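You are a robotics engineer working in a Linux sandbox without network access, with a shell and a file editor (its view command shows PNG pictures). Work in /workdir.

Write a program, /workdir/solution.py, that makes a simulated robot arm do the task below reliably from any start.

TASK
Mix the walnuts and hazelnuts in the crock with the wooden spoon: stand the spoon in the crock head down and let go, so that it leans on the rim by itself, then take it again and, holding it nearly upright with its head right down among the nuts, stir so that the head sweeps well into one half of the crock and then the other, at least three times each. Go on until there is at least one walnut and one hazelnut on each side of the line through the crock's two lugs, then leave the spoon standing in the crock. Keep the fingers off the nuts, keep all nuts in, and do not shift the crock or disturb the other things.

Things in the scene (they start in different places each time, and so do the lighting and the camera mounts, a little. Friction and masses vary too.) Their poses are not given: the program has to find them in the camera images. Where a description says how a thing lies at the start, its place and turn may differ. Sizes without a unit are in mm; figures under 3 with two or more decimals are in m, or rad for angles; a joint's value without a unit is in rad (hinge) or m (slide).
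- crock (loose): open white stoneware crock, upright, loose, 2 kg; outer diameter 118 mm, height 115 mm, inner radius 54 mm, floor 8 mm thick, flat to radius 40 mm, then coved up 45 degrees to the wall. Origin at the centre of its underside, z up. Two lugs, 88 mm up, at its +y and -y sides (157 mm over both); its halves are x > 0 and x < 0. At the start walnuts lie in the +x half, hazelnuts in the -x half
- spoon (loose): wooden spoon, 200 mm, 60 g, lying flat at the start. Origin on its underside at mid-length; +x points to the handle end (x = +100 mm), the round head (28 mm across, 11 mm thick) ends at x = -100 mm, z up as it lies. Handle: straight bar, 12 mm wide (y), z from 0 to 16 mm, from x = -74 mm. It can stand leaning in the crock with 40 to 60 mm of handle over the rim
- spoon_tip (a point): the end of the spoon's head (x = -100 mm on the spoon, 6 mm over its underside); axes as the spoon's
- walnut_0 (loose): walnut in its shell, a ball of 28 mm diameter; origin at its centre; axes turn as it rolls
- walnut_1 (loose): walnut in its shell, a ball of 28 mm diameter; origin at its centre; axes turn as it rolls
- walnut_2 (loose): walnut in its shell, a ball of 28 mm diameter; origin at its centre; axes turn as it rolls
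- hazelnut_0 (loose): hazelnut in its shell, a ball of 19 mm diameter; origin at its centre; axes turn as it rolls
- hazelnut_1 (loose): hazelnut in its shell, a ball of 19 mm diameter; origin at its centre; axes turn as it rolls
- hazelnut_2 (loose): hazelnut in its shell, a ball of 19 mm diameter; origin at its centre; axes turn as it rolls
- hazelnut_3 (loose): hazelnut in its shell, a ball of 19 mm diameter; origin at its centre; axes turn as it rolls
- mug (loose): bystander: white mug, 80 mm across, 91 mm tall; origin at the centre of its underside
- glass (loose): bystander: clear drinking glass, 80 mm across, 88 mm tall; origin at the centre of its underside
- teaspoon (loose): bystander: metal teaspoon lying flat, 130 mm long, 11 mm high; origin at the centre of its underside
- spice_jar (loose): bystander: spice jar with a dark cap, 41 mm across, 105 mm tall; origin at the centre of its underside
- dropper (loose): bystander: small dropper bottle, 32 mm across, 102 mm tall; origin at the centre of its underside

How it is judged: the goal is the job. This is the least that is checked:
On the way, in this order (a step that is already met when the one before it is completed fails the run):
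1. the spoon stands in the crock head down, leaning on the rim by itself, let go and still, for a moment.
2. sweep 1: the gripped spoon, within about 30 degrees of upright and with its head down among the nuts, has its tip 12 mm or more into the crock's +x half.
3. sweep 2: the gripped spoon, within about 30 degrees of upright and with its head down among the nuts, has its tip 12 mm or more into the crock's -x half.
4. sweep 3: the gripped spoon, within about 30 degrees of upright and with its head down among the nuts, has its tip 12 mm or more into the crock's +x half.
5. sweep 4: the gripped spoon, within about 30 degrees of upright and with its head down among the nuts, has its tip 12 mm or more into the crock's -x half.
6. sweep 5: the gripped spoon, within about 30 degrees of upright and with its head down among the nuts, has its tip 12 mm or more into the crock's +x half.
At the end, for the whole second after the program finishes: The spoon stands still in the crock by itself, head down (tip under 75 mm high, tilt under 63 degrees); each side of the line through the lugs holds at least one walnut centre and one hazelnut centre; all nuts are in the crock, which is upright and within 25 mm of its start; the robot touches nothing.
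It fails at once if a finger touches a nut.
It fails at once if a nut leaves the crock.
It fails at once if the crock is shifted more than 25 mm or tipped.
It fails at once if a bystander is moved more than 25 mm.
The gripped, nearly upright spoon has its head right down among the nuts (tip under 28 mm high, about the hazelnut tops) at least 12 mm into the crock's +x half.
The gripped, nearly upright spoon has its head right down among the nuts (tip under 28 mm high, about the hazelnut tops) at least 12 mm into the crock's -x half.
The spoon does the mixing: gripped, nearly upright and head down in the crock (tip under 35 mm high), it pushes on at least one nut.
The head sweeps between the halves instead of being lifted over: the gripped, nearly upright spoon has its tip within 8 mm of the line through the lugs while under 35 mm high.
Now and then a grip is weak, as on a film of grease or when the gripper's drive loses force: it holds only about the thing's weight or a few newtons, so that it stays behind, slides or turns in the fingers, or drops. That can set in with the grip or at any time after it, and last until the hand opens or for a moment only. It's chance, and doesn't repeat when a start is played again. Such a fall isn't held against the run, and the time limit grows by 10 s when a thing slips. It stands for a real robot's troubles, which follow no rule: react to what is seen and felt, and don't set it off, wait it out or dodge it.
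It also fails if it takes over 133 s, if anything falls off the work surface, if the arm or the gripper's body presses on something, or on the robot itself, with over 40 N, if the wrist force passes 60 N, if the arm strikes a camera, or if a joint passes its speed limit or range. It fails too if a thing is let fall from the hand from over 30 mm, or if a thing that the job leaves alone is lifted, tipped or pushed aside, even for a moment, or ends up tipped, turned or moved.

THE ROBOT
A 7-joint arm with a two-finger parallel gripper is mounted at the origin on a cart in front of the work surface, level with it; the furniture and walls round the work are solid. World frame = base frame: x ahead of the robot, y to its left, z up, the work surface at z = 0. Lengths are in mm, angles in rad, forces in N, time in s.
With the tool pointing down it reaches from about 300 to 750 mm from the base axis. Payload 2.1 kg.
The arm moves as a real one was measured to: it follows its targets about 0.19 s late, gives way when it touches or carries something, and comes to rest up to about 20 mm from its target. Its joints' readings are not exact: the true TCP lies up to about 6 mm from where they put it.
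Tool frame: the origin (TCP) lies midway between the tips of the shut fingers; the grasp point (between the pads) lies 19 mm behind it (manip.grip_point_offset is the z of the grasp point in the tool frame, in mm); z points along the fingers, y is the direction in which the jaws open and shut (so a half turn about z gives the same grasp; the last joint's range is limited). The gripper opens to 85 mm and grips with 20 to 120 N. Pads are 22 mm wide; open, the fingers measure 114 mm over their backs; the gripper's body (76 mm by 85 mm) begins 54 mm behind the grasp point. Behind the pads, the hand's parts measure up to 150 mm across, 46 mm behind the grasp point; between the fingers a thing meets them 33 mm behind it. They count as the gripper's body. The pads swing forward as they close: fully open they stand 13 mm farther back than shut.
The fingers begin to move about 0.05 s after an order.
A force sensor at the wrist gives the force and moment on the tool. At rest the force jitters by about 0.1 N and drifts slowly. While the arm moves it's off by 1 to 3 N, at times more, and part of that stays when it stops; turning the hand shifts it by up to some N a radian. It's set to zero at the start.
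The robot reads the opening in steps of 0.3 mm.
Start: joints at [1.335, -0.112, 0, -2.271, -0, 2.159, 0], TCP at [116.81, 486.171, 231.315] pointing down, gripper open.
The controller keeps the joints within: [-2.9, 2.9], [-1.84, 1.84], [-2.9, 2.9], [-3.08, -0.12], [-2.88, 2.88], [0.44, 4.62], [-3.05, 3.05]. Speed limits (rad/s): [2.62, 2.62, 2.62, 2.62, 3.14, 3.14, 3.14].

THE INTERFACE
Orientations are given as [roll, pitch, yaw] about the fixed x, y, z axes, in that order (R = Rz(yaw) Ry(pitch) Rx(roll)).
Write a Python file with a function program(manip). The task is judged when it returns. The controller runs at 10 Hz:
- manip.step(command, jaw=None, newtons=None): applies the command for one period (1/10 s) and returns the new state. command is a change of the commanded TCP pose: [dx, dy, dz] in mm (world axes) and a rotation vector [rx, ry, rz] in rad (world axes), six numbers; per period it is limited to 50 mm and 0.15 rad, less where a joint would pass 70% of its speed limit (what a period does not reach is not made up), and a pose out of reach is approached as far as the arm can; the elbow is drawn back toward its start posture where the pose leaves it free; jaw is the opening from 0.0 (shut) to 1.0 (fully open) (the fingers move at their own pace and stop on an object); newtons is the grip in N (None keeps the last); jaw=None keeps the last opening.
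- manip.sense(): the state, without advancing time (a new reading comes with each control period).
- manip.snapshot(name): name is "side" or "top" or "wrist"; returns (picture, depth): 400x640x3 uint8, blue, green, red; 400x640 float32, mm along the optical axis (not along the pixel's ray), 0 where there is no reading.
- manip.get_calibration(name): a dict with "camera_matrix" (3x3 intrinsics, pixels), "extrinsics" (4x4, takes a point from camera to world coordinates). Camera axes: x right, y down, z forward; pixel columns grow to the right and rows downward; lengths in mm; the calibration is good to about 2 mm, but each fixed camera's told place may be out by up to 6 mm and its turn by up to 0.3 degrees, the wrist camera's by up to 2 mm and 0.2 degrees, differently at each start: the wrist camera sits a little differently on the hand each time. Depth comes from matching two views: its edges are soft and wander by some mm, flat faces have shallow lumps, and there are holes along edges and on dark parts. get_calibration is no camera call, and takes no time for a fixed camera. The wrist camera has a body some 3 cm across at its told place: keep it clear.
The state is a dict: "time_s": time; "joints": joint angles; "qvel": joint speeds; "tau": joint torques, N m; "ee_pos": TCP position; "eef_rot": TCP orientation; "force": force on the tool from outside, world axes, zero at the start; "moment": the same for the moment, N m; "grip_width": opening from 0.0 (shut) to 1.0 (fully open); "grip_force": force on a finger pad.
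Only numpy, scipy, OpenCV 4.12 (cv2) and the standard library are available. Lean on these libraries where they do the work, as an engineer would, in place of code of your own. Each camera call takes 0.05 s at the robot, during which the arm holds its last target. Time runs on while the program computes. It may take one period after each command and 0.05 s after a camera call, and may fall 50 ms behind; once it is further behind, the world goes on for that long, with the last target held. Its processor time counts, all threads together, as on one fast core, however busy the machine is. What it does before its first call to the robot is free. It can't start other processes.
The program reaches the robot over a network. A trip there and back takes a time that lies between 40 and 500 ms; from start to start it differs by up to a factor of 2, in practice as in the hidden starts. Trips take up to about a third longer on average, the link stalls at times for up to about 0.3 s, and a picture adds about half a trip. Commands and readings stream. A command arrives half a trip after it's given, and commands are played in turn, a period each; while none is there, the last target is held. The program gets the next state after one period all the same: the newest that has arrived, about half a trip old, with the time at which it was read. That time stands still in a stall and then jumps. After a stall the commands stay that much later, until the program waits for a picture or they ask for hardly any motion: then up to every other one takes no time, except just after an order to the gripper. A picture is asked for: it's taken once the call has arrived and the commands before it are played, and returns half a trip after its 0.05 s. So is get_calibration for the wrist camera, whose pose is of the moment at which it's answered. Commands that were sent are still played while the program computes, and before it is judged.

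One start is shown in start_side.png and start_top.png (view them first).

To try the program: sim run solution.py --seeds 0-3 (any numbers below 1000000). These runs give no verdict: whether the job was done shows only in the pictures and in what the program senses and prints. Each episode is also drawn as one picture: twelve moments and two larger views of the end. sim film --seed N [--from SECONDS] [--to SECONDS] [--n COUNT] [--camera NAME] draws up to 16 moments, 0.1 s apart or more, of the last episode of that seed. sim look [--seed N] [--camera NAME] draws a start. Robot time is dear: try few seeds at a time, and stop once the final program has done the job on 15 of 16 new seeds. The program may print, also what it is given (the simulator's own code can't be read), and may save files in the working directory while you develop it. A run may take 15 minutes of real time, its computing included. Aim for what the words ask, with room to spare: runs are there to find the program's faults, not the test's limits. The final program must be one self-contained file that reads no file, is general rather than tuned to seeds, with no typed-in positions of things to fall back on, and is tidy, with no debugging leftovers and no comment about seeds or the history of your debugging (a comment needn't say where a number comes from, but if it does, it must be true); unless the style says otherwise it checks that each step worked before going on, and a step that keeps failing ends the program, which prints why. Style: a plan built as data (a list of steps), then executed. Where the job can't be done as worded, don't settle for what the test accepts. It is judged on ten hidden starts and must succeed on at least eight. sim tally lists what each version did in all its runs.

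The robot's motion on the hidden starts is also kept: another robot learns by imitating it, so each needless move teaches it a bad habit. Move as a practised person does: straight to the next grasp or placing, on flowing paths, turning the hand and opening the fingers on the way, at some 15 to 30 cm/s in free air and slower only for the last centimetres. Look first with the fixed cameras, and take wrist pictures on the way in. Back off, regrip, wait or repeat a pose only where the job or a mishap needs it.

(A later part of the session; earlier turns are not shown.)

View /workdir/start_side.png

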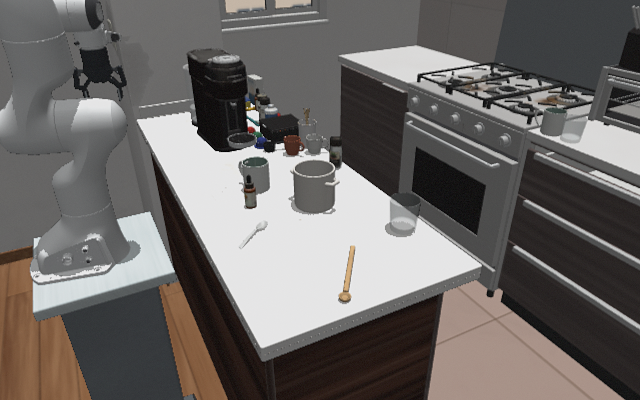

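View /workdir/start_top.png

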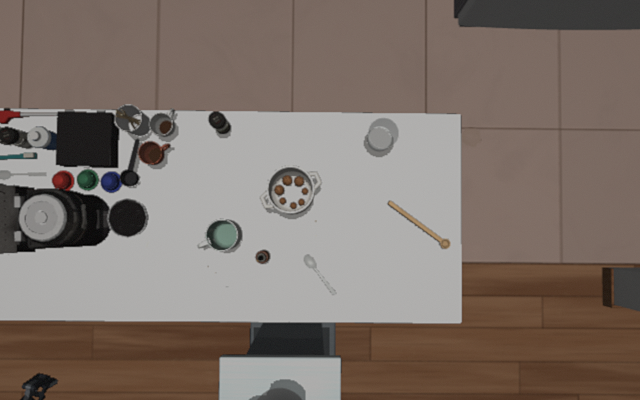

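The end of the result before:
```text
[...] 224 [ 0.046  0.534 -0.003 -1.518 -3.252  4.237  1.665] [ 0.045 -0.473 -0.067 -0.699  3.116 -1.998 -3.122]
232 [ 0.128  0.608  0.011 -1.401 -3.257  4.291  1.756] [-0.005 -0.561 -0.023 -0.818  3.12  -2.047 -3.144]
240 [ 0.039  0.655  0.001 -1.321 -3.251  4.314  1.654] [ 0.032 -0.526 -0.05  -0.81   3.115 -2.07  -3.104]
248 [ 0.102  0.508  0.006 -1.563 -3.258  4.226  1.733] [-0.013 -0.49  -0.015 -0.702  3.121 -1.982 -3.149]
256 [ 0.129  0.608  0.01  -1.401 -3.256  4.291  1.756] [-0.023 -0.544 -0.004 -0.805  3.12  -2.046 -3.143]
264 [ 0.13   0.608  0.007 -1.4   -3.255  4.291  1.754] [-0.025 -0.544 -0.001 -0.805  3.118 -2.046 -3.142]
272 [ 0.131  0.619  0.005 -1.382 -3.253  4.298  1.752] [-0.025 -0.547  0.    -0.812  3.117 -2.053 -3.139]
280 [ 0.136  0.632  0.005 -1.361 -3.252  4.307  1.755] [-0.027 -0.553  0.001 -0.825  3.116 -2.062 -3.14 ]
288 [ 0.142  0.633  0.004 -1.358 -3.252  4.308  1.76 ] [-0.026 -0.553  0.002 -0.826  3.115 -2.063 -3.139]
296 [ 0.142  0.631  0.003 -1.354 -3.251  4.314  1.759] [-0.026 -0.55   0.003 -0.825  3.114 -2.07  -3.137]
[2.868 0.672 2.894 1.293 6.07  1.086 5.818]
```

```bash
cd /workdir; cat > t4.py <<'E'
exec(open('t3.py').read().split('def sim')[0])
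from scipy.optimize import least_squares
X=[];Y=[]
for log in logs:
    M=np.array([s['joints'] for c,s in log]);T=np.array([s['time_s'] for c,s in log])
    for i in range(2,min(len(log)-2,230)):
        if not all(abs(np.diff(T[i-2:i+3])-.1)<.02):continue
        dq=(M[i+1]-M[i-1])/2;J=fk(M[i],L)[2][0];n=np.linalg.svd(J)[2][-1]
        X.append(n*(Q0-M[i]));Y.append(n@dq)
X=np.array(X);Y=np.array(Y)
r=least_squares(lambda w:X@w-Y,np.zeros(7),loss='soft_l1',f_scale=.003);print(r.x,np.median(abs(r.fun)),Y.std(),r.fun.std())
for i in range(0,len(Y),9):print(X[i],'%.3f %.3f'%(Y[i],X[i]@r.x))
E
python3 t4.py
```

```text
[-0.004 -0.009  0.071  0.376  0.041  0.081 -0.013] 0.002649310167309349 0.020135033586412453 0.010378925314356484
[ 0. -0.  0.  0. -0. -0. -0.] -0.000 0.000
[ 0.025 -0.    -0.033  0.    -0.001 -0.     0.013] -0.002 -0.003
[ 0.117 -0.007 -0.104  0.    -0.027 -0.007  0.101] -0.011 -0.011
[ 0.278 -0.038 -0.15   0.008 -0.119 -0.04   0.297] -0.023 -0.021
[-0.486  0.121  0.235 -0.034  0.327  0.005 -0.484] 0.008 0.025
[-0.549  0.251  0.46  -0.02   0.433 -0.224 -0.226] 0.004 0.027
[-0.622  0.16   0.566 -0.001  0.302 -0.329 -0.01 ] 0.023 0.027
[-0.612  0.067  0.589  0.053 -0.389 -0.289  0.624] 0.038 0.016
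[ 0.116  0.141 -0.115  0.065 -0.633 -0.305  0.869] -0.056 -0.048
[-0.065  0.302  0.213  0.033  0.111 -0.367  0.425] 0.004 -0.006
[ 0.392 -0.135 -0.447  0.015 -0.285  0.022  0.665] -0.048 -0.045
[ 0.552 -0.001 -0.547  0.001  0.02   0.004  0.204] -0.044 -0.042
[-0.714  0.001  0.43   0.     0.005  0.001  0.02 ] 0.032 0.033
[-0.877  0.001  0.264  0.     0.006  0.002  0.024] 0.019 0.022
[-0.934  0.006  0.179  0.002  0.046  0.005  0.148] 0.016 0.017
[-0.99   0.006  0.112  0.002  0.059  0.004  0.183] 0.012 0.013
[-0.999  0.001  0.018  0.001  0.031 -0.001  0.154] 0.007 0.005
[-0.804 -0.002 -0.056 -0.001 -0.041 -0.     0.078] -0.008 -0.004
[-0.708 -0.003 -0.04  -0.003 -0.075 -0.008  0.093] -0.008 -0.006
[-0.688  0.     0.019 -0.002 -0.065 -0.004  0.101] -0.007 -0.001
[-0.797  0.001  0.05  -0.    -0.013  0.001  0.086] 0.002 0.005
[-0.804  0.001  0.045 -0.    -0.012  0.001  0.084] 0.001 0.005
[-0.857  0.001  0.053 -0.    -0.015  0.001  0.114] 0.003 0.005
[-0.  0. -0. -0.  0.  0. -0.] 0.000 -0.000
[ 0.039 -0.    -0.049  0.    -0.002 -0.     0.021] -0.003 -0.004
[ 0.15  -0.005 -0.128  0.    -0.028 -0.007  0.106] -0.012 -0.013
[ 0.324 -0.021 -0.187  0.004 -0.109 -0.02   0.269] -0.024 -0.023
[ 0.538 -0.041 -0.272  0.019 -0.275  0.055  0.444] -0.032 -0.026
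[ 0.795 -0.005 -0.357  0.026 -0.328  0.097  0.514] -0.031 -0.031
[ 1.001  0.    -0.263  0.019 -0.237  0.05   0.405] -0.028 -0.026
[-1.28   0.001  0.083 -0.003  0.047  0.021 -0.056] 0.029 0.014
[ 1.404  0.005  0.183  0.015 -0.612 -0.092  0.392] -0.038 -0.025
[-1.561 -0.013 -0.287  0.01  -0.253  0.092  0.266] -0.052 -0.017
[-1.509  0.    -0.397  0.     0.001 -0.    -0.014] -0.029 -0.022
[-1.202 -0.035 -0.292  0.002  0.016  0.003  0.323] -0.018 -0.018
[-1.08  -0.041 -0.231  0.008  0.058  0.014  0.348] -0.010 -0.010
[-1.033 -0.034 -0.163  0.01   0.075  0.013  0.383] -0.005 -0.005
[-1.004 -0.037 -0.14   0.011  0.092  0.007  0.454] -0.002 -0.003
[-0.986 -0.032 -0.123  0.011  0.095  0.006  0.455] -0.008 -0.002
[-0.679  0.002  0.02  -0.014 -0.154 -0.007  0.246] -0.011 -0.011
[-0.577  0.017  0.077 -0.018 -0.192 -0.02   0.224] -0.006 -0.012
[-0.578  0.026  0.109 -0.016 -0.164 -0.012  0.252] -0.009 -0.007
[-0.712  0.014  0.071 -0.006 -0.062 -0.     0.32 ] 0.000 -0.001
[-0.722  0.015  0.07  -0.007 -0.063 -0.     0.345] 0.004 -0.002
```

```bash
cd /workdir; cat > t5.py <<'E'
exec(open('t3.py').read().split('def sim')[0])
from scipy.optimize import least_squares
# Cartesian error against delayed target, regressed on joint directions of travel
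for li,(log,rng) in enumerate(zip(logs,((100,306),(0,58)))):
  M=np.array([s['joints'] for c,s in log]);T=np.array([s['time_s'] for c,s in log]);C=np.array([c for c,s in log]);V=np.array([s['qvel'] for c,s in log])
  P=np.array([s['ee_pos'] for c,s in log]);RR=Rot.from_euler('xyz',[s['eef_rot'] for c,s in log])
  J=fk(M,L)[2];S=np.zeros_like(M);s=np.zeros(7)
  for i in range(1,len(M)):
    s=np.clip(s+(M[i]-M[i-1])/.002,-1,1);S[i]=s
  idx=np.arange(*rng)
  def res(x):
    Cd=np.stack([np.interp(idx-x[0],np.arange(len(C)),C[:,k]) for k in range(5)],1)
    Rd=Rot.concatenate([ori(*c[3:]) for c in Cd])
    e=np.c_[P[idx]-Cd[:,:3],200*(RR[idx]*Rd.inv()).as_rotvec()]
    m=np.einsum('nij,nj->ni',J[idx],-S[idx]*x[1:8]+x[8:15])*[1000,1000,1000,200,200,200]
    return np.r_[(e-m).ravel(),x[8:15]*100]
  r=least_squares(res,np.r_[4.3,np.zeros(14)],loss='soft_l1');print(r.x[0],r.x[1:8]*1000,r.x[8:]*1000,np.percentile(abs(r.fun[:-7].reshape(-1,6)),[50,90],axis=0))
  print(np.percentile(abs(res(np.r_[r.x[0],np.zeros(14)])[:-7].reshape(-1,6)),[50,90],axis=0))
print(np.array([s['moment'] for c,s in logs[0][::12]]))
E
python3 t5.py
```

```text
4.051285825361025 [ 1.599  5.548 -0.119  4.325 12.804  5.035 14.632] [-19.132  -4.83   19.885 -14.028  -3.395   2.881   7.22 ] [[1.528 0.502 1.026 1.02  1.788 0.532]
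 [6.073 2.922 2.578 2.237 3.5   2.098]]
[[5.864 2.418 2.539 2.189 2.108 2.69 ]
 [9.057 4.217 5.432 4.632 5.613 3.1  ]]
6.014060374596963 [-4.259  9.22  -1.543  7.504 -0.494 13.172 11.381] [ 5.355  5.213 -4.023 -6.4    1.587 -0.382  2.041] [[2.532 1.013 1.025 0.562 0.646 0.757]
 [5.501 2.542 2.284 1.117 1.468 1.721]]
[[2.594 2.193 5.09  1.23  1.84  4.149]
 [9.61  5.33  9.146 3.393 4.15  5.57 ]]
[[-0.001 -0.003 -0.006]
 [ 0.055 -0.015  0.005]
 [ 0.226  0.007 -0.006]
 [ 0.364  0.186 -0.015]
 [ 0.333  0.407 -0.016]
 [ 0.332  0.458 -0.014]
 [ 0.368  0.498 -0.012]
 [ 0.336  0.476 -0.024]
 [ 0.243  0.224 -0.018]
 [-0.315 -0.053 -0.015]
 [-0.551  0.     0.001]
 [-0.529 -0.011 -0.003]
 [-0.573 -0.03  -0.005]
 [-0.578 -0.009  0.002]
 [ 0.225 -0.022  0.001]
 [ 0.581 -0.017  0.006]
 [ 0.585 -0.023  0.   ]
 [ 0.14  -0.027 -0.007]
 [ 0.154 -0.023 -0.002]
 [ 0.077 -0.026 -0.011]
 [ 0.129 -0.041 -0.001]
 [ 0.115 -0.017 -0.018]
 [ 0.106 -0.016 -0.004]
 [ 0.099  0.003  0.008]
 [ 0.101 -0.013 -0.003]
 [ 0.117 -0.004 -0.002]]
```

```bash
cd /workdir; cat > solution.py <<'E'
"""Mix the nuts in the crock with the wooden spoon.

The job is the list PLAN at the end of the file. Lengths are in mm, angles in rad.

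A hand pose is (x, y, z, heading, tilt): the TCP, the direction in which the wrist camera's
side of the hand faces, and how far the fingers point that way instead of straight down.
The jaw axis is always level.
"""
from dataclasses import dataclass
from itertools import product
from typing import Callable

import cv2
import numpy as np
from scipy.interpolate import BSpline
from scipy.ndimage import minimum_filter1d, uniform_filter1d
from scipy.optimize import least_squares
from scipy.spatial.transform import Rotation

# The things
CROCK_INNER, CROCK_OUTER, CROCK_HEIGHT, CROCK_FLOOR, CROCK_FLAT = 54.0, 59.0, 115.0, 8.0, 40.0
SPOON_LENGTH, HANDLE_HALF, HEAD_RADIUS = 200.0, 8.0, 14.0
WALNUT, HAZELNUT = 14.0, 9.5

# The robot
PERIOD = 0.1
LINKS = [(0, 333, 0), (0, 0, -1), (0, 316, 1), (82.5, 0, 1), (-82.5, 384, -1), (0, 0, 1), (88, 0, 1)]
TOOL_LENGTH = 280.4
START_JOINTS = np.array([1.335, -0.112, 0, -2.271, 0, 2.159, 0])
POSTURE_PULL = 0.05 * np.array([0, 1, 1, 1, 1, 1, 0])
# Inside the joint ranges, and short of the stretched elbow and the straight wrist.
JOINT_LOW = np.array([-2.7, -1.65, -2.7, -2.95, -2.7, 0.65, -2.92])
JOINT_HIGH = np.array([2.7, 1.65, 2.7, -0.75, 2.7, 2.85, 2.92])
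JOINT_SPEED = 0.55 * np.array([2.62, 2.62, 2.62, 2.62, 3.14, 3.14, 3.14])
JOINT_FRICTION = np.array([4, 6, 4, 5, 10, 6, 12]) * 1e-3      # how far each joint stops short
JAW_SPAN, PAD_HALF, GRIP_NEWTONS = 85.0, 11.0, 80.0
HAND_BALLS = np.array([                                        # x, y, z, radius in the tool frame
    (0, 24, -14, 14), (0, -24, -14, 14), (0, 42, -62, 24), (0, -42, -62, 24), (0, 0, -110, 46),
    (0, 0, -160, 48), (0, 0, -215, 56), (0, 0, -275, 70), (-83, -8, -142, 24)], float)

# The way of working
FAST, SLOW, STIR_SPEED, TURN_SPEED, RAMP_TIME = 280.0, 50.0, 100.0, 1.25, 0.45
PICK_JAW, FREE_JAW = 40.0, 56.0
PICK_AT, RETAKE_AT = 168.0, 160.0       # from the spoon's tip to the TCP
STAND_OFFSET = 14.0                     # the standing spoon's tip, beyond the crock's centre
STIR_RADIUS, STIR_HEIGHT, STIR_TILT = 27.0, 13.0, 0.12
SWEEPS, SIDE_MARGIN = 6, 4.0
MAX_TRIES, MAX_STROKES, TIME_LIMIT = 4, 12, 133.0
UP = np.array([0.0, 0.0, 1.0])


class Mishap(Exception):
    """A step did not work."""


class SpoonLost(Mishap):
    """The spoon is not where it should be and has to be looked for."""


# ---------------------------------------------------------------- geometry

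def unit(vector):
    return vector / np.linalg.norm(vector)


def level(heading):
    return np.array([np.cos(heading), np.sin(heading), 0.0])


def near_angle(angle, reference):
    return reference + (angle - reference + np.pi) % (2 * np.pi) - np.pi


def orientation(poses):
    poses = np.asarray(poses, float)
    angles = [np.full_like(poses[..., 4], np.pi), poses[..., 4], poses[..., 3] + np.pi]
    return Rotation.from_euler("xyz", np.stack(angles, -1))


def shifted(pose, shift):
    return pose + np.r_[shift, 0, 0]


def curve(controls, count=40):
    """A smooth path from the first control pose to the last that rounds the ones between."""
    knots = np.r_[0, 0, np.linspace(0, 1, len(controls) - 1), 1, 1]
    if len(controls) == 2:
        return np.linspace(*controls, count)
    return BSpline(knots, np.array(controls), 2)(np.linspace(0, 1, count))


@dataclass
class Frame:
    origin: np.ndarray
    rotation: np.ndarray

    @staticmethod
    def of_state(state):
        return Frame(np.array(state["ee_pos"]), Rotation.from_euler("xyz", state["eef_rot"]).as_matrix())

    @staticmethod
    def of_pose(pose):
        return Frame(pose[:3], orientation(pose).as_matrix())

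    def to_world(self, points):
        return points @ self.rotation.T + self.origin

    def to_local(self, points):
        return (points - self.origin) @ self.rotation


@dataclass
class Spoon:
    """The handle's centre line, from the tip of the head to the end of the handle."""
    tip: np.ndarray
    end: np.ndarray

    @property
    def axis(self):
        return unit(self.end - self.tip)

    @property
    def tilt(self):
        return np.arccos(self.axis[2])

    @property
    def heading(self):
        return np.arctan2(-self.axis[1], -self.axis[0])

    def at(self, distance):
        return self.tip + distance * self.axis

    def mapped(self, transform):
        return Spoon(transform(self.tip), transform(self.end))


def grip_angle(held):
    """The angle between the fingers and a spoon given in the tool frame."""
    return np.arctan2(held.axis[0], -held.axis[2])


def hand_for(held, tip, heading, spoon_tilt):
    """The hand pose that puts the held spoon's tip at a point, its head slanting toward heading."""
    pose = np.r_[tip, heading, spoon_tilt - grip_angle(held)]
    return shifted(pose, -orientation(pose).apply(held.tip))


@dataclass
class Crock:
    base: np.ndarray            # the centre of its underside
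    lug_angle: float
    lug_evidence: int = 0

    def radius(self, points):
        return np.linalg.norm(points[..., :2] - self.base[:2], axis=-1)

    def side(self, points):
        """Signed distance from the line through the lugs."""
        return (points - self.base) @ level(self.lug_angle + np.pi / 2)

    def stand(self, heading):
        """Tip and tilt of a spoon that rests on the floor and is just short of the rim."""
        run = STAND_OFFSET + CROCK_INNER - HANDLE_HALF - 2
        tilt = np.arctan2(run, CROCK_HEIGHT - CROCK_FLOOR)
        height = CROCK_FLOOR + HANDLE_HALF * np.sin(tilt)
        return self.base + STAND_OFFSET * level(heading) + height * UP, tilt

    def holds(self, spoon):
        return self.radius(spoon.tip) < CROCK_OUTER and spoon.tip[2] < self.base[2] + 60 and spoon.tilt < 1.0


# ---------------------------------------------------------------- arm model and path choice

def forward(joints):
    """TCP positions, tool rotations and Jacobians (m, rad) for rows of joint angles."""
    cos, sin = np.cos(joints), np.sin(joints)
    x, y, z = (np.tile(axis, (len(joints), 1)) for axis in np.eye(3))
    origin, origins, axes = np.zeros_like(x), [], []
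    for i, (offset, length, twist) in enumerate(LINKS):
        if twist:
            y, z = twist * z, -twist * y
        origin = origin + offset * x + length * z
        x, y = cos[:, i, None] * x + sin[:, i, None] * y, cos[:, i, None] * y - sin[:, i, None] * x
        origins.append(origin)
        axes.append(z)
    tcp, axes = origin + TOOL_LENGTH * z, np.stack(axes, 1)
    linear = np.cross(axes, tcp[:, None] - np.stack(origins, 1)) / 1000
    return tcp, np.stack([x, y, z], -1), np.concatenate([linear, axes], 2).transpose(0, 2, 1)


def track(paths, joints):
    """Predict the joint angles and Jacobians along paths (path, sample, pose)."""
    joints = np.broadcast_to(joints, (len(paths), 7))
    goals = orientation(paths.reshape(-1, 5)).as_matrix().reshape(*paths.shape[:2], 3, 3)
    angles, jacobians = [], []
    for i in range(paths.shape[1]):
        tcp, rotation, jacobian = forward(joints)
        turn = goals[:, i] @ rotation.transpose(0, 2, 1)
        turn = (turn - turn.transpose(0, 2, 1))[:, [2, 0, 1], [1, 2, 0]] / 2
        pull = POSTURE_PULL * (START_JOINTS - joints)
        error = np.c_[(paths[:, i, :3] - tcp) / 1000, turn][..., None] - jacobian @ pull[..., None]
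        transposed = jacobian.transpose(0, 2, 1)
        change = transposed @ np.linalg.solve(jacobian @ transposed + 1e-4 * np.eye(6), error)
        joints = joints + np.clip(change[..., 0] + pull, -0.5, 0.5)
        angles.append(joints)
        jacobians.append(jacobian)
    return np.stack(angles, 1), np.stack(jacobians, 1)


class Grid:
    """A map of the work area seen from above."""
    CORNER, CELL, SHAPE = np.array([100.0, -700.0]), 4.0, (220, 370)

    @classmethod
    def cells(cls, points):
        index = np.round((points[..., :2] - cls.CORNER) / cls.CELL).astype(int)
        return tuple(np.moveaxis(np.clip(index, 0, np.array(cls.SHAPE) - 1), -1, 0))

    @classmethod
    def mark(cls, points):
        grid = np.zeros(cls.SHAPE, np.uint8)
        grid[cls.cells(points)] = 1
        return grid

    @classmethod
    def distance(cls, points):
        return cv2.distanceTransform(1 - cls.mark(points), cv2.DIST_L2, 5) * cls.CELL


class Obstacles:
    """What stands on the table, as low and tall columns."""

    def __init__(self, view):
        points = view.points[view.valid]
        points = points[np.linalg.norm(points[:, :2], axis=1) > 300]
        points = points[(points[:, 0] > 290) & (points[:, 2] > 32)]
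        self.layers = [(Grid.distance(points), CROCK_HEIGHT), (Grid.distance(points[points[:, 2] > 150]), 380)]

    def clearance(self, paths):
        """The least room round the hand along each path."""
        poses = paths.reshape(-1, 5)
        centres = HAND_BALLS[:, :3] @ orientation(poses).as_matrix().transpose(0, 2, 1) + poses[:, None, :3]
        cells = Grid.cells(centres)
        room = np.min([np.hypot(distance[cells], np.maximum(centres[..., 2] - top, 0))
                       for distance, top in self.layers], axis=0) - HAND_BALLS[:, 3]
        return room.reshape(len(paths), -1).min(1)


def path_costs(paths, joints, obstacles):
    """Cost of each path (joint travel, awkward joints, lack of room) and the joints at its end."""
    paths = np.array(paths)
    angles, _ = track(paths, joints)
    travel = np.linalg.norm(np.diff(angles, axis=1), axis=2).sum(1)
    excess = np.maximum(np.maximum(JOINT_LOW - angles, angles - JOINT_HIGH), 0).max(1).sum(1)
    crowding = np.maximum(18 - obstacles.clearance(paths), 0)
    return travel + 25 * excess + 0.4 * crowding, angles[:, -1]


# ---------------------------------------------------------------- seeing

class View:
    """A picture with its depth as world points, and its colours balanced on the table top."""

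    def __init__(self, picture, depth, matrix, camera, hand=None):
        self.matrix, self.camera, self.hand, self.depth = np.array(matrix), camera, hand, depth
        rows, columns = np.indices(depth.shape, np.float32)
        rays = np.dstack([(columns - matrix[0][2]) / matrix[0][0], (rows - matrix[1][2]) / matrix[1][1],
                          np.ones_like(rows)])
        self.rays = cv2.transform(rays.astype(np.float32), camera.rotation)
        self.points = self.rays * depth[..., None] + camera.origin.astype(np.float32)
        self.valid = depth > 0
        self.table = self.valid & (np.abs(self.points[..., 2]) < 12)
        sample = picture[::4, ::4][self.table[::4, ::4]]
        white = np.median(sample, axis=0) if len(sample) > 50 else np.ones(3)
        balanced = cv2.transform(picture, np.diag(white.min() / white))
        self.hue, self.saturation, value = cv2.split(cv2.cvtColor(balanced, cv2.COLOR_BGR2HSV_FULL))
        self.brown = (self.saturation > 55) & (self.hue > 7) & (self.hue < 42) & (value > 22)

    def on_plane(self, mask, height):
        rays = self.rays[mask].astype(float)
        return self.camera.origin + rays * ((height - self.camera.origin[2]) / rays[:, 2:])

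    def project(self, points):
        pixels = self.camera.to_local(points) @ self.matrix.T
        return pixels[..., :2] / pixels[..., 2:]

    def shows(self, point, border=6):
        pixel = self.project(point)
        return bool(np.all(pixel > border) and np.all(pixel < np.array(self.depth.shape[::-1]) - border))

    def table_height(self, near):
        """The table's height at a place, from a plane through the table round it."""
        points = self.points[::4, ::4][self.table[::4, ::4]] - np.r_[near[:2], 0]
        points = points[np.linalg.norm(points[:, :2], axis=1) < 170]
        if len(points) < 200:
            return 0.0
        terms = np.c_[np.ones(len(points)), points[:, :2]]
        fit = least_squares(lambda plane: terms @ plane - points[:, 2], np.zeros(3), lambda _: terms, loss="cauchy")
        return fit.x[0]


def blobs(mask, least):
    """The mask's connected parts of at least so many pixels, largest first."""
    _, labels, stats, _ = cv2.connectedComponentsWithStats(mask.astype(np.uint8))
    order = 1 + np.argsort(-stats[1:, cv2.CC_STAT_AREA])
    return (labels == label for label in order if stats[label, cv2.CC_STAT_AREA] >= least)


def principal_line(points):
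    centre = points.mean(0)
    return centre, np.linalg.eigh(np.cov(points.T))[1][:, -1]


def find_lying_spoon(view, support=0.0):
    """The spoon lying level at a height: a brown bar of the right length, wider at its head."""
    height = np.where(view.valid, view.points[..., 2], support)
    over_table = cv2.dilate((view.valid & (height > -25)).astype(np.uint8), np.ones((3, 3), np.uint8)) > 0
    for blob in blobs(view.brown & over_table & (np.abs(height - support) < 35), 100):
        points = view.on_plane(blob, support + HANDLE_HALF + 1)
        centre, axis = principal_line(points)
        along, across = (points - centre) @ axis, (points - centre) @ np.cross(UP, axis)
        low, high = np.percentile(along, [0.3, 99.7])
        if abs(high - low - SPOON_LENGTH) > 25 or across.std() > 10:
            continue
        centre = centre + axis * (low + high) / 2 - UP
        if across[along < low + 2 * HEAD_RADIUS].std() < across[along > high - 2 * HEAD_RADIUS].std():
            axis = -axis
        return Spoon(centre - axis * SPOON_LENGTH / 2, centre + axis * SPOON_LENGTH / 2)
    return None


def fit_handle(view, region):
    """A point of the centre line of the handle seen in a region, its direction, and the pixels on it."""
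    mask = view.brown & view.valid & region
    core = cv2.erode((view.brown & region).astype(np.uint8), np.ones((7, 7), np.uint8)).astype(bool) & mask
    points = view.points[core].astype(float)
    if len(points) < 80:
        return None
    points = points[::max(1, len(points) // 1000)]
    pairs = points[np.random.default_rng(0).integers(len(points), size=(60, 2))]
    lines = [(a, unit(b - a)) for a, b in pairs if np.linalg.norm(b - a) > 20]
    if not lines:
        return None
    centre, axis = max(lines, key=lambda line: np.sum(line_distance(points, *line) < 5))
    for _ in range(2):
        centre, axis = principal_line(points[line_distance(points, centre, axis) < 7])
    facing = view.camera.origin - centre
    centre = centre - HANDLE_HALF * unit(facing - (facing @ axis) * axis)
    seen = view.points[mask].astype(float)
    return centre, axis, seen[line_distance(seen, centre, axis) < HEAD_RADIUS + 3]


def line_distance(points, centre, axis):
    return np.linalg.norm(np.cross(points - centre, axis), axis=-1)


def find_upright_spoon(view, crock):
    """The spoon head down in the crock, placed along its length by the end of the handle."""
    region = (crock.radius(view.points) < 150) & (view.points[..., 2] > crock.base[2] + 50)
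    handle = fit_handle(view, region)
    if handle is None:
        return None
    centre, axis, seen = handle
    axis = axis * np.sign(axis[2])
    end = centre + axis * np.percentile((seen - centre) @ axis, 99.5)
    return Spoon(end - SPOON_LENGTH * axis, end)


def find_carried_spoon(view, expected):
    """The spoon in the hand, placed along its length by its tip if that is in the picture."""
    local = view.hand.to_local(view.points)
    region = (np.abs(local[..., 1]) < 25) & (np.linalg.norm(local, axis=-1) < SPOON_LENGTH + 10)
    handle = fit_handle(view, region & (view.points[..., 2] > 60))
    if handle is None:
        return None
    centre, axis, seen = handle
    axis = axis * np.sign((view.hand.origin - centre) @ axis)
    tip = centre + axis * np.percentile((seen - centre) @ axis, 0.3)
    if not view.shows(tip + HANDLE_HALF * unit(view.camera.origin - tip) - 4 * axis):
        length = max(np.linalg.norm(expected.tip), (view.hand.origin - tip) @ axis)
        tip = centre + axis * ((view.hand.origin - centre) @ axis - length)
    return Spoon(tip, tip + SPOON_LENGTH * axis)


def find_lugs(view, base):
    """The direction of the line through the lugs, and the number of points that show it."""
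    offsets = view.points[view.valid & ~view.brown] - base
    radius = np.linalg.norm(offsets[:, :2], axis=1)
    offsets = offsets[(radius > 67) & (radius < 84) & (offsets[:, 2] > 55) & (offsets[:, 2] < 104)]
    if len(offsets) < 10:
        return 0.0, 0
    angles = np.arctan2(offsets[:, 1], offsets[:, 0])
    angle = np.angle(np.exp(2j * angles).sum()) / 2
    turn = near_angle(2 * (angles - angle), 0) / 2
    turn = turn[np.abs(turn) < 0.5]
    return (angle + np.percentile(turn, [4, 96]).mean(), len(turn)) if len(turn) else (angle, 0)


def find_crock(view):
    """The crock seen from above: a high ring of its size with brown things low inside."""
    height = view.points[..., 2]
    high = Grid.mark(view.points[view.valid & (height > 55) & (height < 135)]).astype(np.float32)
    brown = Grid.mark(view.points[view.valid & view.brown & (height > 0) & (height < 55)]).astype(np.float32)
    radius = np.hypot(*np.mgrid[-20:21, -20:21]) * Grid.CELL

    def share(grid, inner, outer):
        ring = ((radius >= inner) & (radius <= outer)).astype(np.float32)
        return cv2.filter2D(grid, -1, ring / ring.sum())

    score = (share(high, 50, 61) - share(high, 0, 38) - share(high, 68, 80)) * (share(brown, 0, 48) > 0.1)
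    if score.max() < 0.15:
        return None
    base = np.r_[Grid.CORNER + Grid.CELL * np.array(np.unravel_index(score.argmax(), score.shape)), 0]
    return Crock(base, find_lugs(view, base)[0])


def refine_crock(view, crock):
    """Fit the crock's wall, inside and outside, in a wrist picture; keep what the picture does not show."""
    height = view.points[..., 2]
    wall = view.valid & ~view.brown & (height > 35) & (height < 108) & (np.abs(crock.radius(view.points) - 56) < 18)
    points, rays = view.points[wall][::5, :2].astype(float), view.rays[wall][::5, :2]
    if len(points) < 150:
        return crock

    def misfit(centre):
        inside = np.sum((points - centre) * rays, axis=1) > 0
        return np.linalg.norm(points - centre, axis=1) - np.where(inside, CROCK_INNER, CROCK_OUTER)

    centre = crock.base[:2]
    for scale in (5.0, 1.0):
        centre = least_squares(misfit, centre, loss="cauchy", f_scale=scale).x
    if np.median(np.abs(misfit(centre))) > 3:
        return crock
    base = np.r_[centre, view.table_height(centre)]
    angle, evidence = find_lugs(view, base)
    if evidence > crock.lug_evidence:
        return Crock(base, near_angle(2 * angle, 2 * crock.lug_angle) / 2, evidence)
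    return Crock(base, crock.lug_angle, crock.lug_evidence)


def find_nuts(view, crock, spoon):
    """Centres of the walnuts and of the hazelnuts that can be told for sure: balls fitted to brown points."""
    mask = view.brown & view.valid & (crock.radius(view.points) < CROCK_INNER + 2)
    mask &= np.abs(view.points[..., 2] - crock.base[2] - 25) < 25
    points = view.points[mask].astype(float)
    points = points[line_distance(points, spoon.tip, spoon.axis) > HANDLE_HALF + 2]
    pixel_size = (view.camera.origin[2] - crock.base[2] - 25) / view.matrix[0, 0]
    spots = np.mgrid[-46:47:2, -46:47:2].reshape(2, -1).T
    found = {WALNUT: [], HAZELNUT: []}
    return found


# ---------------------------------------------------------------- moving

class Arm:
    """Streams smooth paths, leading each joint by its friction and trimming the offset left at rest."""

    def __init__(self, manip):
        self.manip = manip
        self.state = manip.sense()
        self.history = [self.state]
        hand = Frame.of_state(self.state)
        self.pose = np.r_[hand.origin, self.state["eef_rot"][2] + np.pi, 0]
        self.sent = hand.origin, orientation(self.pose)
        self.trim, self.wanted_trim, self.lead = np.zeros(6), np.zeros(6), np.zeros(6)
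        self.direction = np.zeros(7)
        self.jaw, self.carrying = JAW_SPAN, False
        calibration = manip.get_calibration("wrist")
        camera = np.array(calibration["extrinsics"])
        self.wrist_matrix = calibration["camera_matrix"]
        self.mount = Frame(hand.to_local(camera[:3, 3]), hand.rotation.T @ camera[:3, :3])

    @property
    def hand(self):
        return Frame.of_state(self.state)

    @property
    def opening(self):
        return self.state["grip_width"] * JAW_SPAN

    def error(self):
        turn = orientation(self.pose) * Rotation.from_euler("xyz", self.state["eef_rot"]).inv()
        return np.r_[self.pose[:3] - self.state["ee_pos"], turn.as_rotvec()]

    def tick(self):
        """Command the present pose for one period."""
        self.trim += 0.35 * (self.wanted_trim - self.trim)
        offset = self.trim + self.lead
        position, rotation = self.pose[:3] + offset[:3], Rotation.from_rotvec(offset[3:]) * orientation(self.pose)
        command = np.r_[position - self.sent[0], (rotation * self.sent[1].inv()).as_rotvec()]
        self.sent = position, rotation
        self.state = self.manip.step(command, self.jaw / JAW_SPAN, GRIP_NEWTONS)
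        self.history.append(self.state)
        if self.carrying and self.opening < 6:
            self.carrying = False
            raise SpoonLost("the spoon slid out of the fingers")

    def follow(self, path, speed=FAST, gentle=0.0):
        """Follow a path as fast as speed and the joints allow, and slowly over its last `gentle` mm."""
        (angles,), (jacobians,) = track(path[None], self.state["joints"])
        steps, joint_steps = np.diff(path, axis=0), np.diff(angles, axis=0)
        lengths = np.linalg.norm(steps[:, :3], axis=1)
        to_go = np.cumsum(lengths[::-1])[::-1]
        speeds = np.minimum(speed, SLOW + 5 * np.maximum(to_go - gentle, 0)) if gentle else speed
        durations = np.max([lengths / speeds, np.linalg.norm(steps[:, 3:], axis=1) / TURN_SPEED,
                            np.abs(joint_steps / JOINT_SPEED).max(1), np.full(len(steps), 1e-4)], axis=0)
        clock = np.r_[0, np.cumsum(durations)]
        ramp = max(2, round(min(RAMP_TIME, 2 * clock[-1]) / PERIOD))
        count = int(np.ceil(clock[-1] / PERIOD))
        times = np.cumsum(np.convolve(np.ones(count), np.ones(ramp) / ramp)) * clock[-1] / count
        places = np.interp(times, clock, np.arange(len(path)))
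        previous = angles[0]
        for place in places:
            i = min(int(place), len(steps) - 1)
            self.pose, joints = path[i] + (place - i) * steps[i], angles[i] + (place - i) * joint_steps[i]
            self.direction = np.clip(self.direction + np.clip((joints - previous) / JOINT_FRICTION, -0.7, 0.7), -1, 1)
            self.lead = jacobians[i] @ (JOINT_FRICTION * self.direction) * [1000, 1000, 1000, 1, 1, 1]
            previous = joints
            self.tick()

    def move(self, *controls, **options):
        self.follow(curve([self.pose, *controls]), **options)

    def at_rest(self):
        old, new = self.history[-3], self.history[-1]
        return new["time_s"] - old["time_s"] > 0.15 and np.linalg.norm(new["ee_pos"] - old["ee_pos"]) < 0.8

    def arrive(self, tolerance):
        """Hold until the hand is within a tolerance (x, y, z) of its pose, trimming it if it stops short."""
        wait = 5
        for _ in range(22):
            if np.all(np.abs(self.error()[:3]) < tolerance):
                return
            if wait <= 0 and self.at_rest():
                self.wanted_trim = self.trim + np.clip(self.error(), -8, 8)
                wait = 9
            wait -= 1
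            self.tick()

    def grip(self):
        """Shut the fingers and check that the handle is between them."""
        self.jaw = 0.0
        for _ in range(25):
            self.tick()
            if self.opening < 6 or (self.state["grip_force"] > 1 and self.opening < 22
                                    and abs(self.opening - self.history[-2]["grip_width"] * JAW_SPAN) < 0.5):
                break
        if not 6 < self.opening < 22:
            raise SpoonLost(f"the fingers shut to {self.opening:.0f} mm, not on the handle")
        self.carrying = True

    def release(self):
        """Open the fingers; later commands are played once they are off the handle."""
        self.jaw, self.carrying = FREE_JAW, False
        for _ in range(4):
            self.tick()

    def look(self, name):
        if name != "wrist":
            calibration = self.manip.get_calibration(name)
            camera = np.array(calibration["extrinsics"])
            return View(*self.manip.snapshot(name), calibration["camera_matrix"], Frame(camera[:3, 3], camera[:3, :3]))
        self.tick()
        self.tick()
        picture, depth = self.manip.snapshot(name)
        self.state = self.manip.sense()
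        hand = self.hand
        camera = Frame(hand.to_world(self.mount.origin), hand.rotation @ self.mount.rotation)
        return View(picture, depth, self.wrist_matrix, camera, hand)

    def retrim(self):
        """Take up the offset that is left while the hand rests free of contact."""
        self.wanted_trim = self.trim + 0.8 * self.error()


# ---------------------------------------------------------------- the paths of the job

def pick_pose(spoon, heading, tilt):
    """Fingers round a level handle, the pads' lowest corner a little over what it lies on."""
    return np.r_[spoon.at(PICK_AT) + (4 - HANDLE_HALF + PAD_HALF * np.sin(tilt)) * UP, heading, tilt]


def approach_controls(start, grasp):
    """Round the base and down to a pose over the grasp from which the camera sees the whole spoon."""
    above = shifted(grasp, 100 * UP + (25 - 60 * np.sin(grasp[4])) * level(grasp[3]))
    bearings = [np.arctan2(pose[1], pose[0]) for pose in (start, above)]
    controls = [start]
    for share in (0.3, 0.7) if abs(bearings[1] - bearings[0]) > 0.8 else (0.5,):
        via = start + (above - start) * (share + 0.1)
        radius = np.interp(share, [0, 1], [np.hypot(*start[:2]), np.hypot(*above[:2])])
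        via[:3] = radius * level(np.interp(share, [0, 1], bearings)) + max(start[2], above[2] + 130) * UP
        via[4] = start[4] + (above[4] - start[4]) * share ** 2
        controls.append(via)
    return controls + [above]


def carry_controls(start, held, crock, heading):
    """Up, and over to where the spoon slants head down above its place in the crock."""
    tip, tilt = crock.stand(heading)
    above = hand_for(held, np.r_[tip[:2], crock.base[2] + CROCK_HEIGHT + 25], heading, tilt)
    lifted = shifted(start, 110 * UP)
    high = start + (above - start) * [0.1, 0.1, 0, 0.25, 0.35]
    high[2] = above[2] + 35
    over = start + (above - start) * 0.8
    over[2] = above[2] + 25
    return [start, lifted, high, over, above]


def aligned_pose(spoon, distance, heading):
    """The hand in line with a leaning spoon."""
    return np.r_[spoon.at(distance), heading, np.arctan2(-spoon.axis @ level(heading), spoon.axis[2])]


def stirring_tilt(held):
    """The spoon's tilt while stirring: nearly upright, with the camera looking into the crock."""
    return np.clip(STIR_TILT + grip_angle(held), -0.25, 0.25)


# ---------------------------------------------------------------- the steps

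class Job:
    def __init__(self, manip):
        self.arm = Arm(manip)
        self.crock = self.obstacles = None
        self.spoon = None           # in the world, while it lies or stands
        self.held = None            # in the tool frame, while it is gripped
        self.stand_heading = None
        self.nuts = None
        self.sweeps = 0

    def say(self, text):
        print(f"[{self.arm.state['time_s']:5.1f} s] {text}")

    def survey(self):
        view = self.arm.look("top")
        self.crock, self.spoon = find_crock(view), find_lying_spoon(view)
        if self.crock is None:
            raise Mishap("the crock is not seen")
        if self.spoon is None:
            self.spoon = find_lying_spoon(self.arm.look("side"))
        if self.spoon is None:
            raise Mishap("the spoon is not seen")
        self.obstacles = Obstacles(view)

    def choose_pick(self):
        """The grasp, and the way the spoon will lean, that suit the arm best up to the stirring."""
        arm, nearest = self.arm, near_angle(self.spoon.heading, self.arm.pose[3])
        other = nearest - 2 * np.pi * np.sign(nearest - arm.pose[3])
        grasps = [pick_pose(self.spoon, *choice) for choice in product((nearest, other), np.arange(0, 0.8, 0.15))]
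        paths = []
        for grasp in grasps:
            controls = approach_controls(arm.pose, grasp)
            paths.append(np.r_[curve(controls, 36), curve([controls[-1], grasp], 5)])
        costs, joints = path_costs(paths, arm.state["joints"], self.obstacles)
        costs += [5 * (0.75 - grasp[4]) for grasp in grasps]
        choices = list(product(np.argsort(costs)[:4], np.radians(np.arange(-150, 151, 30))))
        paths = []
        for i, turn in choices:
            held, heading = self.spoon.mapped(Frame.of_pose(grasps[i]).to_local), grasps[i][3] + turn
            tip, tilt = self.crock.stand(heading)
            standing = hand_for(held, tip, heading, tilt)
            controls = carry_controls(grasps[i], held, self.crock, heading)
            paths.append(np.r_[curve(controls, 24), curve([controls[-1], standing], 4),
                               curve([standing, np.r_[standing[:4], tilt + 0.15]], 8)])
        first = [i for i, _ in choices]
        total = costs[first] + path_costs(paths, joints[first], self.obstacles)[0]
        i, turn = choices[total.argmin()]
        return grasps[i], grasps[i][3] + turn

    def pick(self):
        arm = self.arm
        grasp, self.stand_heading = self.choose_pick()
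        self.say(f"grasp {grasp.round(2)} stand {self.stand_heading:.2f}")
        arm.jaw = PICK_JAW
        arm.follow(curve(approach_controls(arm.pose, grasp), 50))
        view = arm.look("wrist")
        arm.retrim()
        support = self.spoon.tip[2] - HANDLE_HALF
        seen = find_lying_spoon(view, support if support > 50 else 0.8 * view.table_height(grasp))
        if seen is None:
            raise SpoonLost("the wrist camera does not see the spoon")
        self.spoon = seen
        grasp = pick_pose(seen, near_angle(seen.heading, grasp[3]), grasp[4])
        arm.move(shifted(grasp, 45 * UP), grasp, gentle=15)
        arm.arrive([5, 5, 2])
        arm.grip()
        self.held = seen.mapped(arm.hand.to_local)
        self.held.tip[1] = self.held.end[1] = 0

    def carry(self):
        arm = self.arm
        arm.follow(curve(carry_controls(arm.pose, self.held, self.crock, self.stand_heading), 50))
        view = arm.look("wrist")
        arm.retrim()
        self.crock = refine_crock(view, self.crock)
        seen = find_carried_spoon(view, self.held)
        if seen is None:
            raise Mishap("the spoon is not seen in the hand")
        self.say(f"held {self.held.tip.round(1)} seen {view.hand.to_local(seen.tip).round(1)} {self.crock}")
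        self.held = seen.mapped(view.hand.to_local)

    def set_down(self):
        """Lower the tip to the crock's floor, lean the handle to the rim and let go."""
        arm, heading = self.arm, self.arm.pose[3]
        tip, tilt = self.crock.stand(heading)
        standing = hand_for(self.held, tip, heading, tilt)
        now = self.held.mapped(Frame.of_pose(arm.pose).to_world).tip
        now_tilt = arm.pose[4] + grip_angle(self.held)
        entry = np.r_[tip[:2], (tip[2] + now[2]) / 2]
        tips = curve([now, entry, tip], 16)
        path = [hand_for(self.held, point, heading, min(now_tilt, tilt)) for point in tips]
        arm.follow(np.r_[[arm.pose], path[1:], curve([path[-1], standing], 8)], gentle=15)
        arm.arrive([4, 4, 3])
        self.spoon = self.held.mapped(arm.hand.to_world)
        self.say(f"let go {self.spoon.tip - self.crock.base} {self.spoon.tilt:.2f} F {arm.state['force']}")
        arm.release()

    def see_standing(self):
        view = self.arm.look("wrist")
        self.arm.retrim()
        self.crock = refine_crock(view, self.crock)
        self.spoon = find_upright_spoon(view, self.crock)
        if self.spoon is None or not self.crock.holds(self.spoon):
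            raise SpoonLost("the spoon does not stand in the crock")
        self.say(f"stands {self.spoon.tip - self.crock.base} {self.spoon.tilt:.2f} {self.spoon.heading:.2f} {self.crock}")
        return view

    def stand(self):
        self.set_down()
        self.arm.move(aligned_pose(self.spoon, SPOON_LENGTH - 10, self.arm.pose[3]))
        self.see_standing()

    def retake(self):
        arm = self.arm
        grasp = aligned_pose(self.spoon, RETAKE_AT, near_angle(self.spoon.heading, arm.pose[3]))
        arm.move(shifted(grasp, 15 * self.spoon.axis), grasp, gentle=10)
        arm.arrive([4, 4, 4])
        arm.grip()
        self.held = self.spoon.mapped(arm.hand.to_local)

    def stroke(self, turns, radius=STIR_RADIUS):
        arm, heading = self.arm, self.arm.pose[3]
        now = self.held.mapped(Frame.of_pose(arm.pose).to_world).tip
        now_tilt, tilt = arm.pose[4] + grip_angle(self.held), stirring_tilt(self.held)
        base = self.crock.base + STIR_HEIGHT * UP
        ring = [base + radius * level(heading + a) / np.cos(np.pi / 16) for a in np.linspace(0, 2 * np.pi * turns, int(12 * abs(turns)) + 1)[1:-1]]
        controls = [hand_for(self.held, p, heading, tilt) for p in [np.r_[now[:2], base[2]], *ring, base + STAND_OFFSET * level(heading)]]
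        arm.follow(curve([arm.pose, *controls], 3 * len(controls)), speed=STIR_SPEED)
        view = arm.look("wrist")
        self.crock = refine_crock(view, self.crock)
        seen = find_upright_spoon(view, self.crock)
        self.say(f"held {self.held.tip.round(1)} seen {view.hand.to_local(seen.tip).round(1)} {self.crock}")

    def stir(self):
        self.stroke(3)
        self.arm.look("wrist")
        self.stroke(1)
        self.stroke(-1)

    def leave(self):
        self.set_down()
        self.arm.move(shifted(self.arm.pose, 60 * self.spoon.axis))
        self.see_standing()
        self.see_standing()


def program(manip):
    job = Job(manip)
    for step in (job.survey, job.pick, job.carry, job.stand, job.retake, job.stir, job.leave):
        job.say(step.__name__)
        step()
E
cat > wrap.txt <<'E'


_program = program
def program(manip):
    import pickle, time, traceback
    rec = dict(steps=[], pics=[], cal={}, views=[])
    class M:
        def __getattr__(s, n): return getattr(manip, n)
        def step(s, c, j=None, n=None):
            st = manip.step(c, j, n); rec['steps'].append((np.array(c), j, st, _arm[0].pose.copy())); return st
    _arm = []
    vi, ai = View.__init__, Arm.__init__
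    def v(self, picture, depth, matrix, camera, hand=None):
        rec['views'].append((picture, depth, matrix, (camera.origin, camera.rotation), hand and (hand.origin, hand.rotation), len(rec['steps'])))
        vi(self, picture, depth, matrix, camera, hand)
    def a(self, m):
        _arm.append(self); ai(self, m)
    View.__init__, Arm.__init__ = v, a
    np.set_printoptions(precision=2, suppress=True)
    try: _program(M())
    except Exception: print(traceback.format_exc())
    name = f'd/r_{time.time_ns() // 1000000 % 10**9}.pkl'; print('REC', name)
    pickle.dump(rec, open(name, 'wb'))
E
cat > dev.sh <<'E'
cat solution.py wrap.txt > dev.py; sim run dev.py --seeds $1 | tee -a runs.log
E
cat > t6.py <<'E'
import pickle,glob,time,numpy as np
from solution import *
np.set_printoptions(precision=2,suppress=True,linewidth=200)
class FM:
    def __init__(s,o):s.o=o
    def sense(s):return s.o['s']
    def get_calibration(s,n):return s.o[n][2]
    def snapshot(s,n):return s.o[n][:2]
if __name__=='__main__':
  for f in sorted(glob.glob('d/start*')):
    j=Job(FM(pickle.load(open(f,'rb'))));t=time.process_time();j.survey();t1=time.process_time();g,h=j.choose_pick()
    s2=find_lying_spoon(j.arm.look('side'))
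    print(j.crock,j.spoon,s2,'\n   ',g,'%.2f %.2f %.2f'%(h,t1-t,time.process_time()-t1))
E
OMP_NUM_THREADS=1 python3 t6.py
```

```text
Crock(base=array([552.,  20.,   0.]), lug_angle=np.float64(-0.8111346417288742), lug_evidence=0) Spoon(tip=array([ 455.64, -155.81,    8.  ]), end=array([ 341.51, -320.05,    8.  ])) Spoon(tip=array([ 459.84, -172.17,    8.  ]), end=array([ 345.42, -336.21,    8.  ])) 
    [ 359.77 -293.77   11.5     0.96    0.75] 2.01 0.71 0.08
Crock(base=array([672.,   4.,   0.]), lug_angle=np.float64(-0.3987198516562885), lug_evidence=0) Spoon(tip=array([ 441.55, -226.13,    8.  ]), end=array([ 627.53, -299.7 ,    8.  ])) Spoon(tip=array([ 440.33, -220.5 ,    8.  ]), end=array([ 627.01, -292.26,    8.  ])) 
    [ 597.77 -287.93    8.78    2.76    0.45] 4.86 0.17 0.08
Crock(base=array([ 588., -104.,    0.]), lug_angle=np.float64(-0.5043284362939902), lug_evidence=0) Spoon(tip=array([ 602.72, -270.35,    8.  ]), end=array([ 403.2 , -284.09,    8.  ])) Spoon(tip=array([ 601.62, -270.99,    8.  ]), end=array([ 402.12, -285.16,    8.  ])) 
    [ 435.12 -281.89   11.5     0.07    0.75] 1.64 0.17 0.08
Crock(base=array([688., -32.,   0.]), lug_angle=np.float64(-1.4503779998392845), lug_evidence=0) Spoon(tip=array([ 426.73, -198.03,    8.  ]), end=array([ 623.71, -163.38,    8.  ])) Spoon(tip=array([ 420.37, -203.06,    8.  ]), end=array([ 616.92, -166.03,    8.  ])) 
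    [ 592.19 -168.92    7.25    3.32    0.3 ] 4.36 0.17 0.08
Crock(base=array([624.,  68.,   0.]), lug_angle=np.float64(1.1873507450517558), lug_evidence=0) Spoon(tip=array([ 474.07, -150.03,    8.  ]), end=array([ 574.22, -323.14,    8.  ])) Spoon(tip=array([ 475.96, -157.57,    8.  ]), end=array([ 576.55, -330.43,    8.  ])) 
    [ 558.2  -295.44   10.21    2.1     0.6 ] 1.57 0.17 0.08
Crock(base=array([652.,  68.,   0.]), lug_angle=np.float64(-0.5003572076332836), lug_evidence=0) Spoon(tip=array([ 517.79, -273.48,    8.  ]), end=array([ 321.79, -313.3 ,    8.  ])) Spoon(tip=array([ 517.23, -270.8 ,    8.  ]), end=array([ 321.5, -311.9,    8. ])) 
    [ 353.15 -306.93   10.21    0.2     0.6 ] 1.77 0.16 0.08
Crock(base=array([580., -60.,   0.]), lug_angle=np.float64(0.011516971310230707), lug_evidence=0) Spoon(tip=array([ 502.77, -149.63,    8.  ]), end=array([ 394.45, -317.76,    8.  ])) Spoon(tip=array([ 505.91, -143.74,    8.  ]), end=array([ 396.84, -311.37,    8.  ])) 
    [ 411.78 -290.86   11.5     1.      0.75] 1.52 0.16 0.08
Crock(base=array([584.,  60.,   0.]), lug_angle=np.float64(-1.2772334202647198), lug_evidence=0) Spoon(tip=array([ 524.44, -452.63,    8.  ]), end=array([ 367.67, -328.43,    8.  ])) Spoon(tip=array([ 517.47, -449.77,    8.  ]), end=array([ 360.83, -325.42,    8.  ])) 
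    [ 392.76 -348.31    4.     -0.67    0.  ] 1.42 0.37 0.08
```

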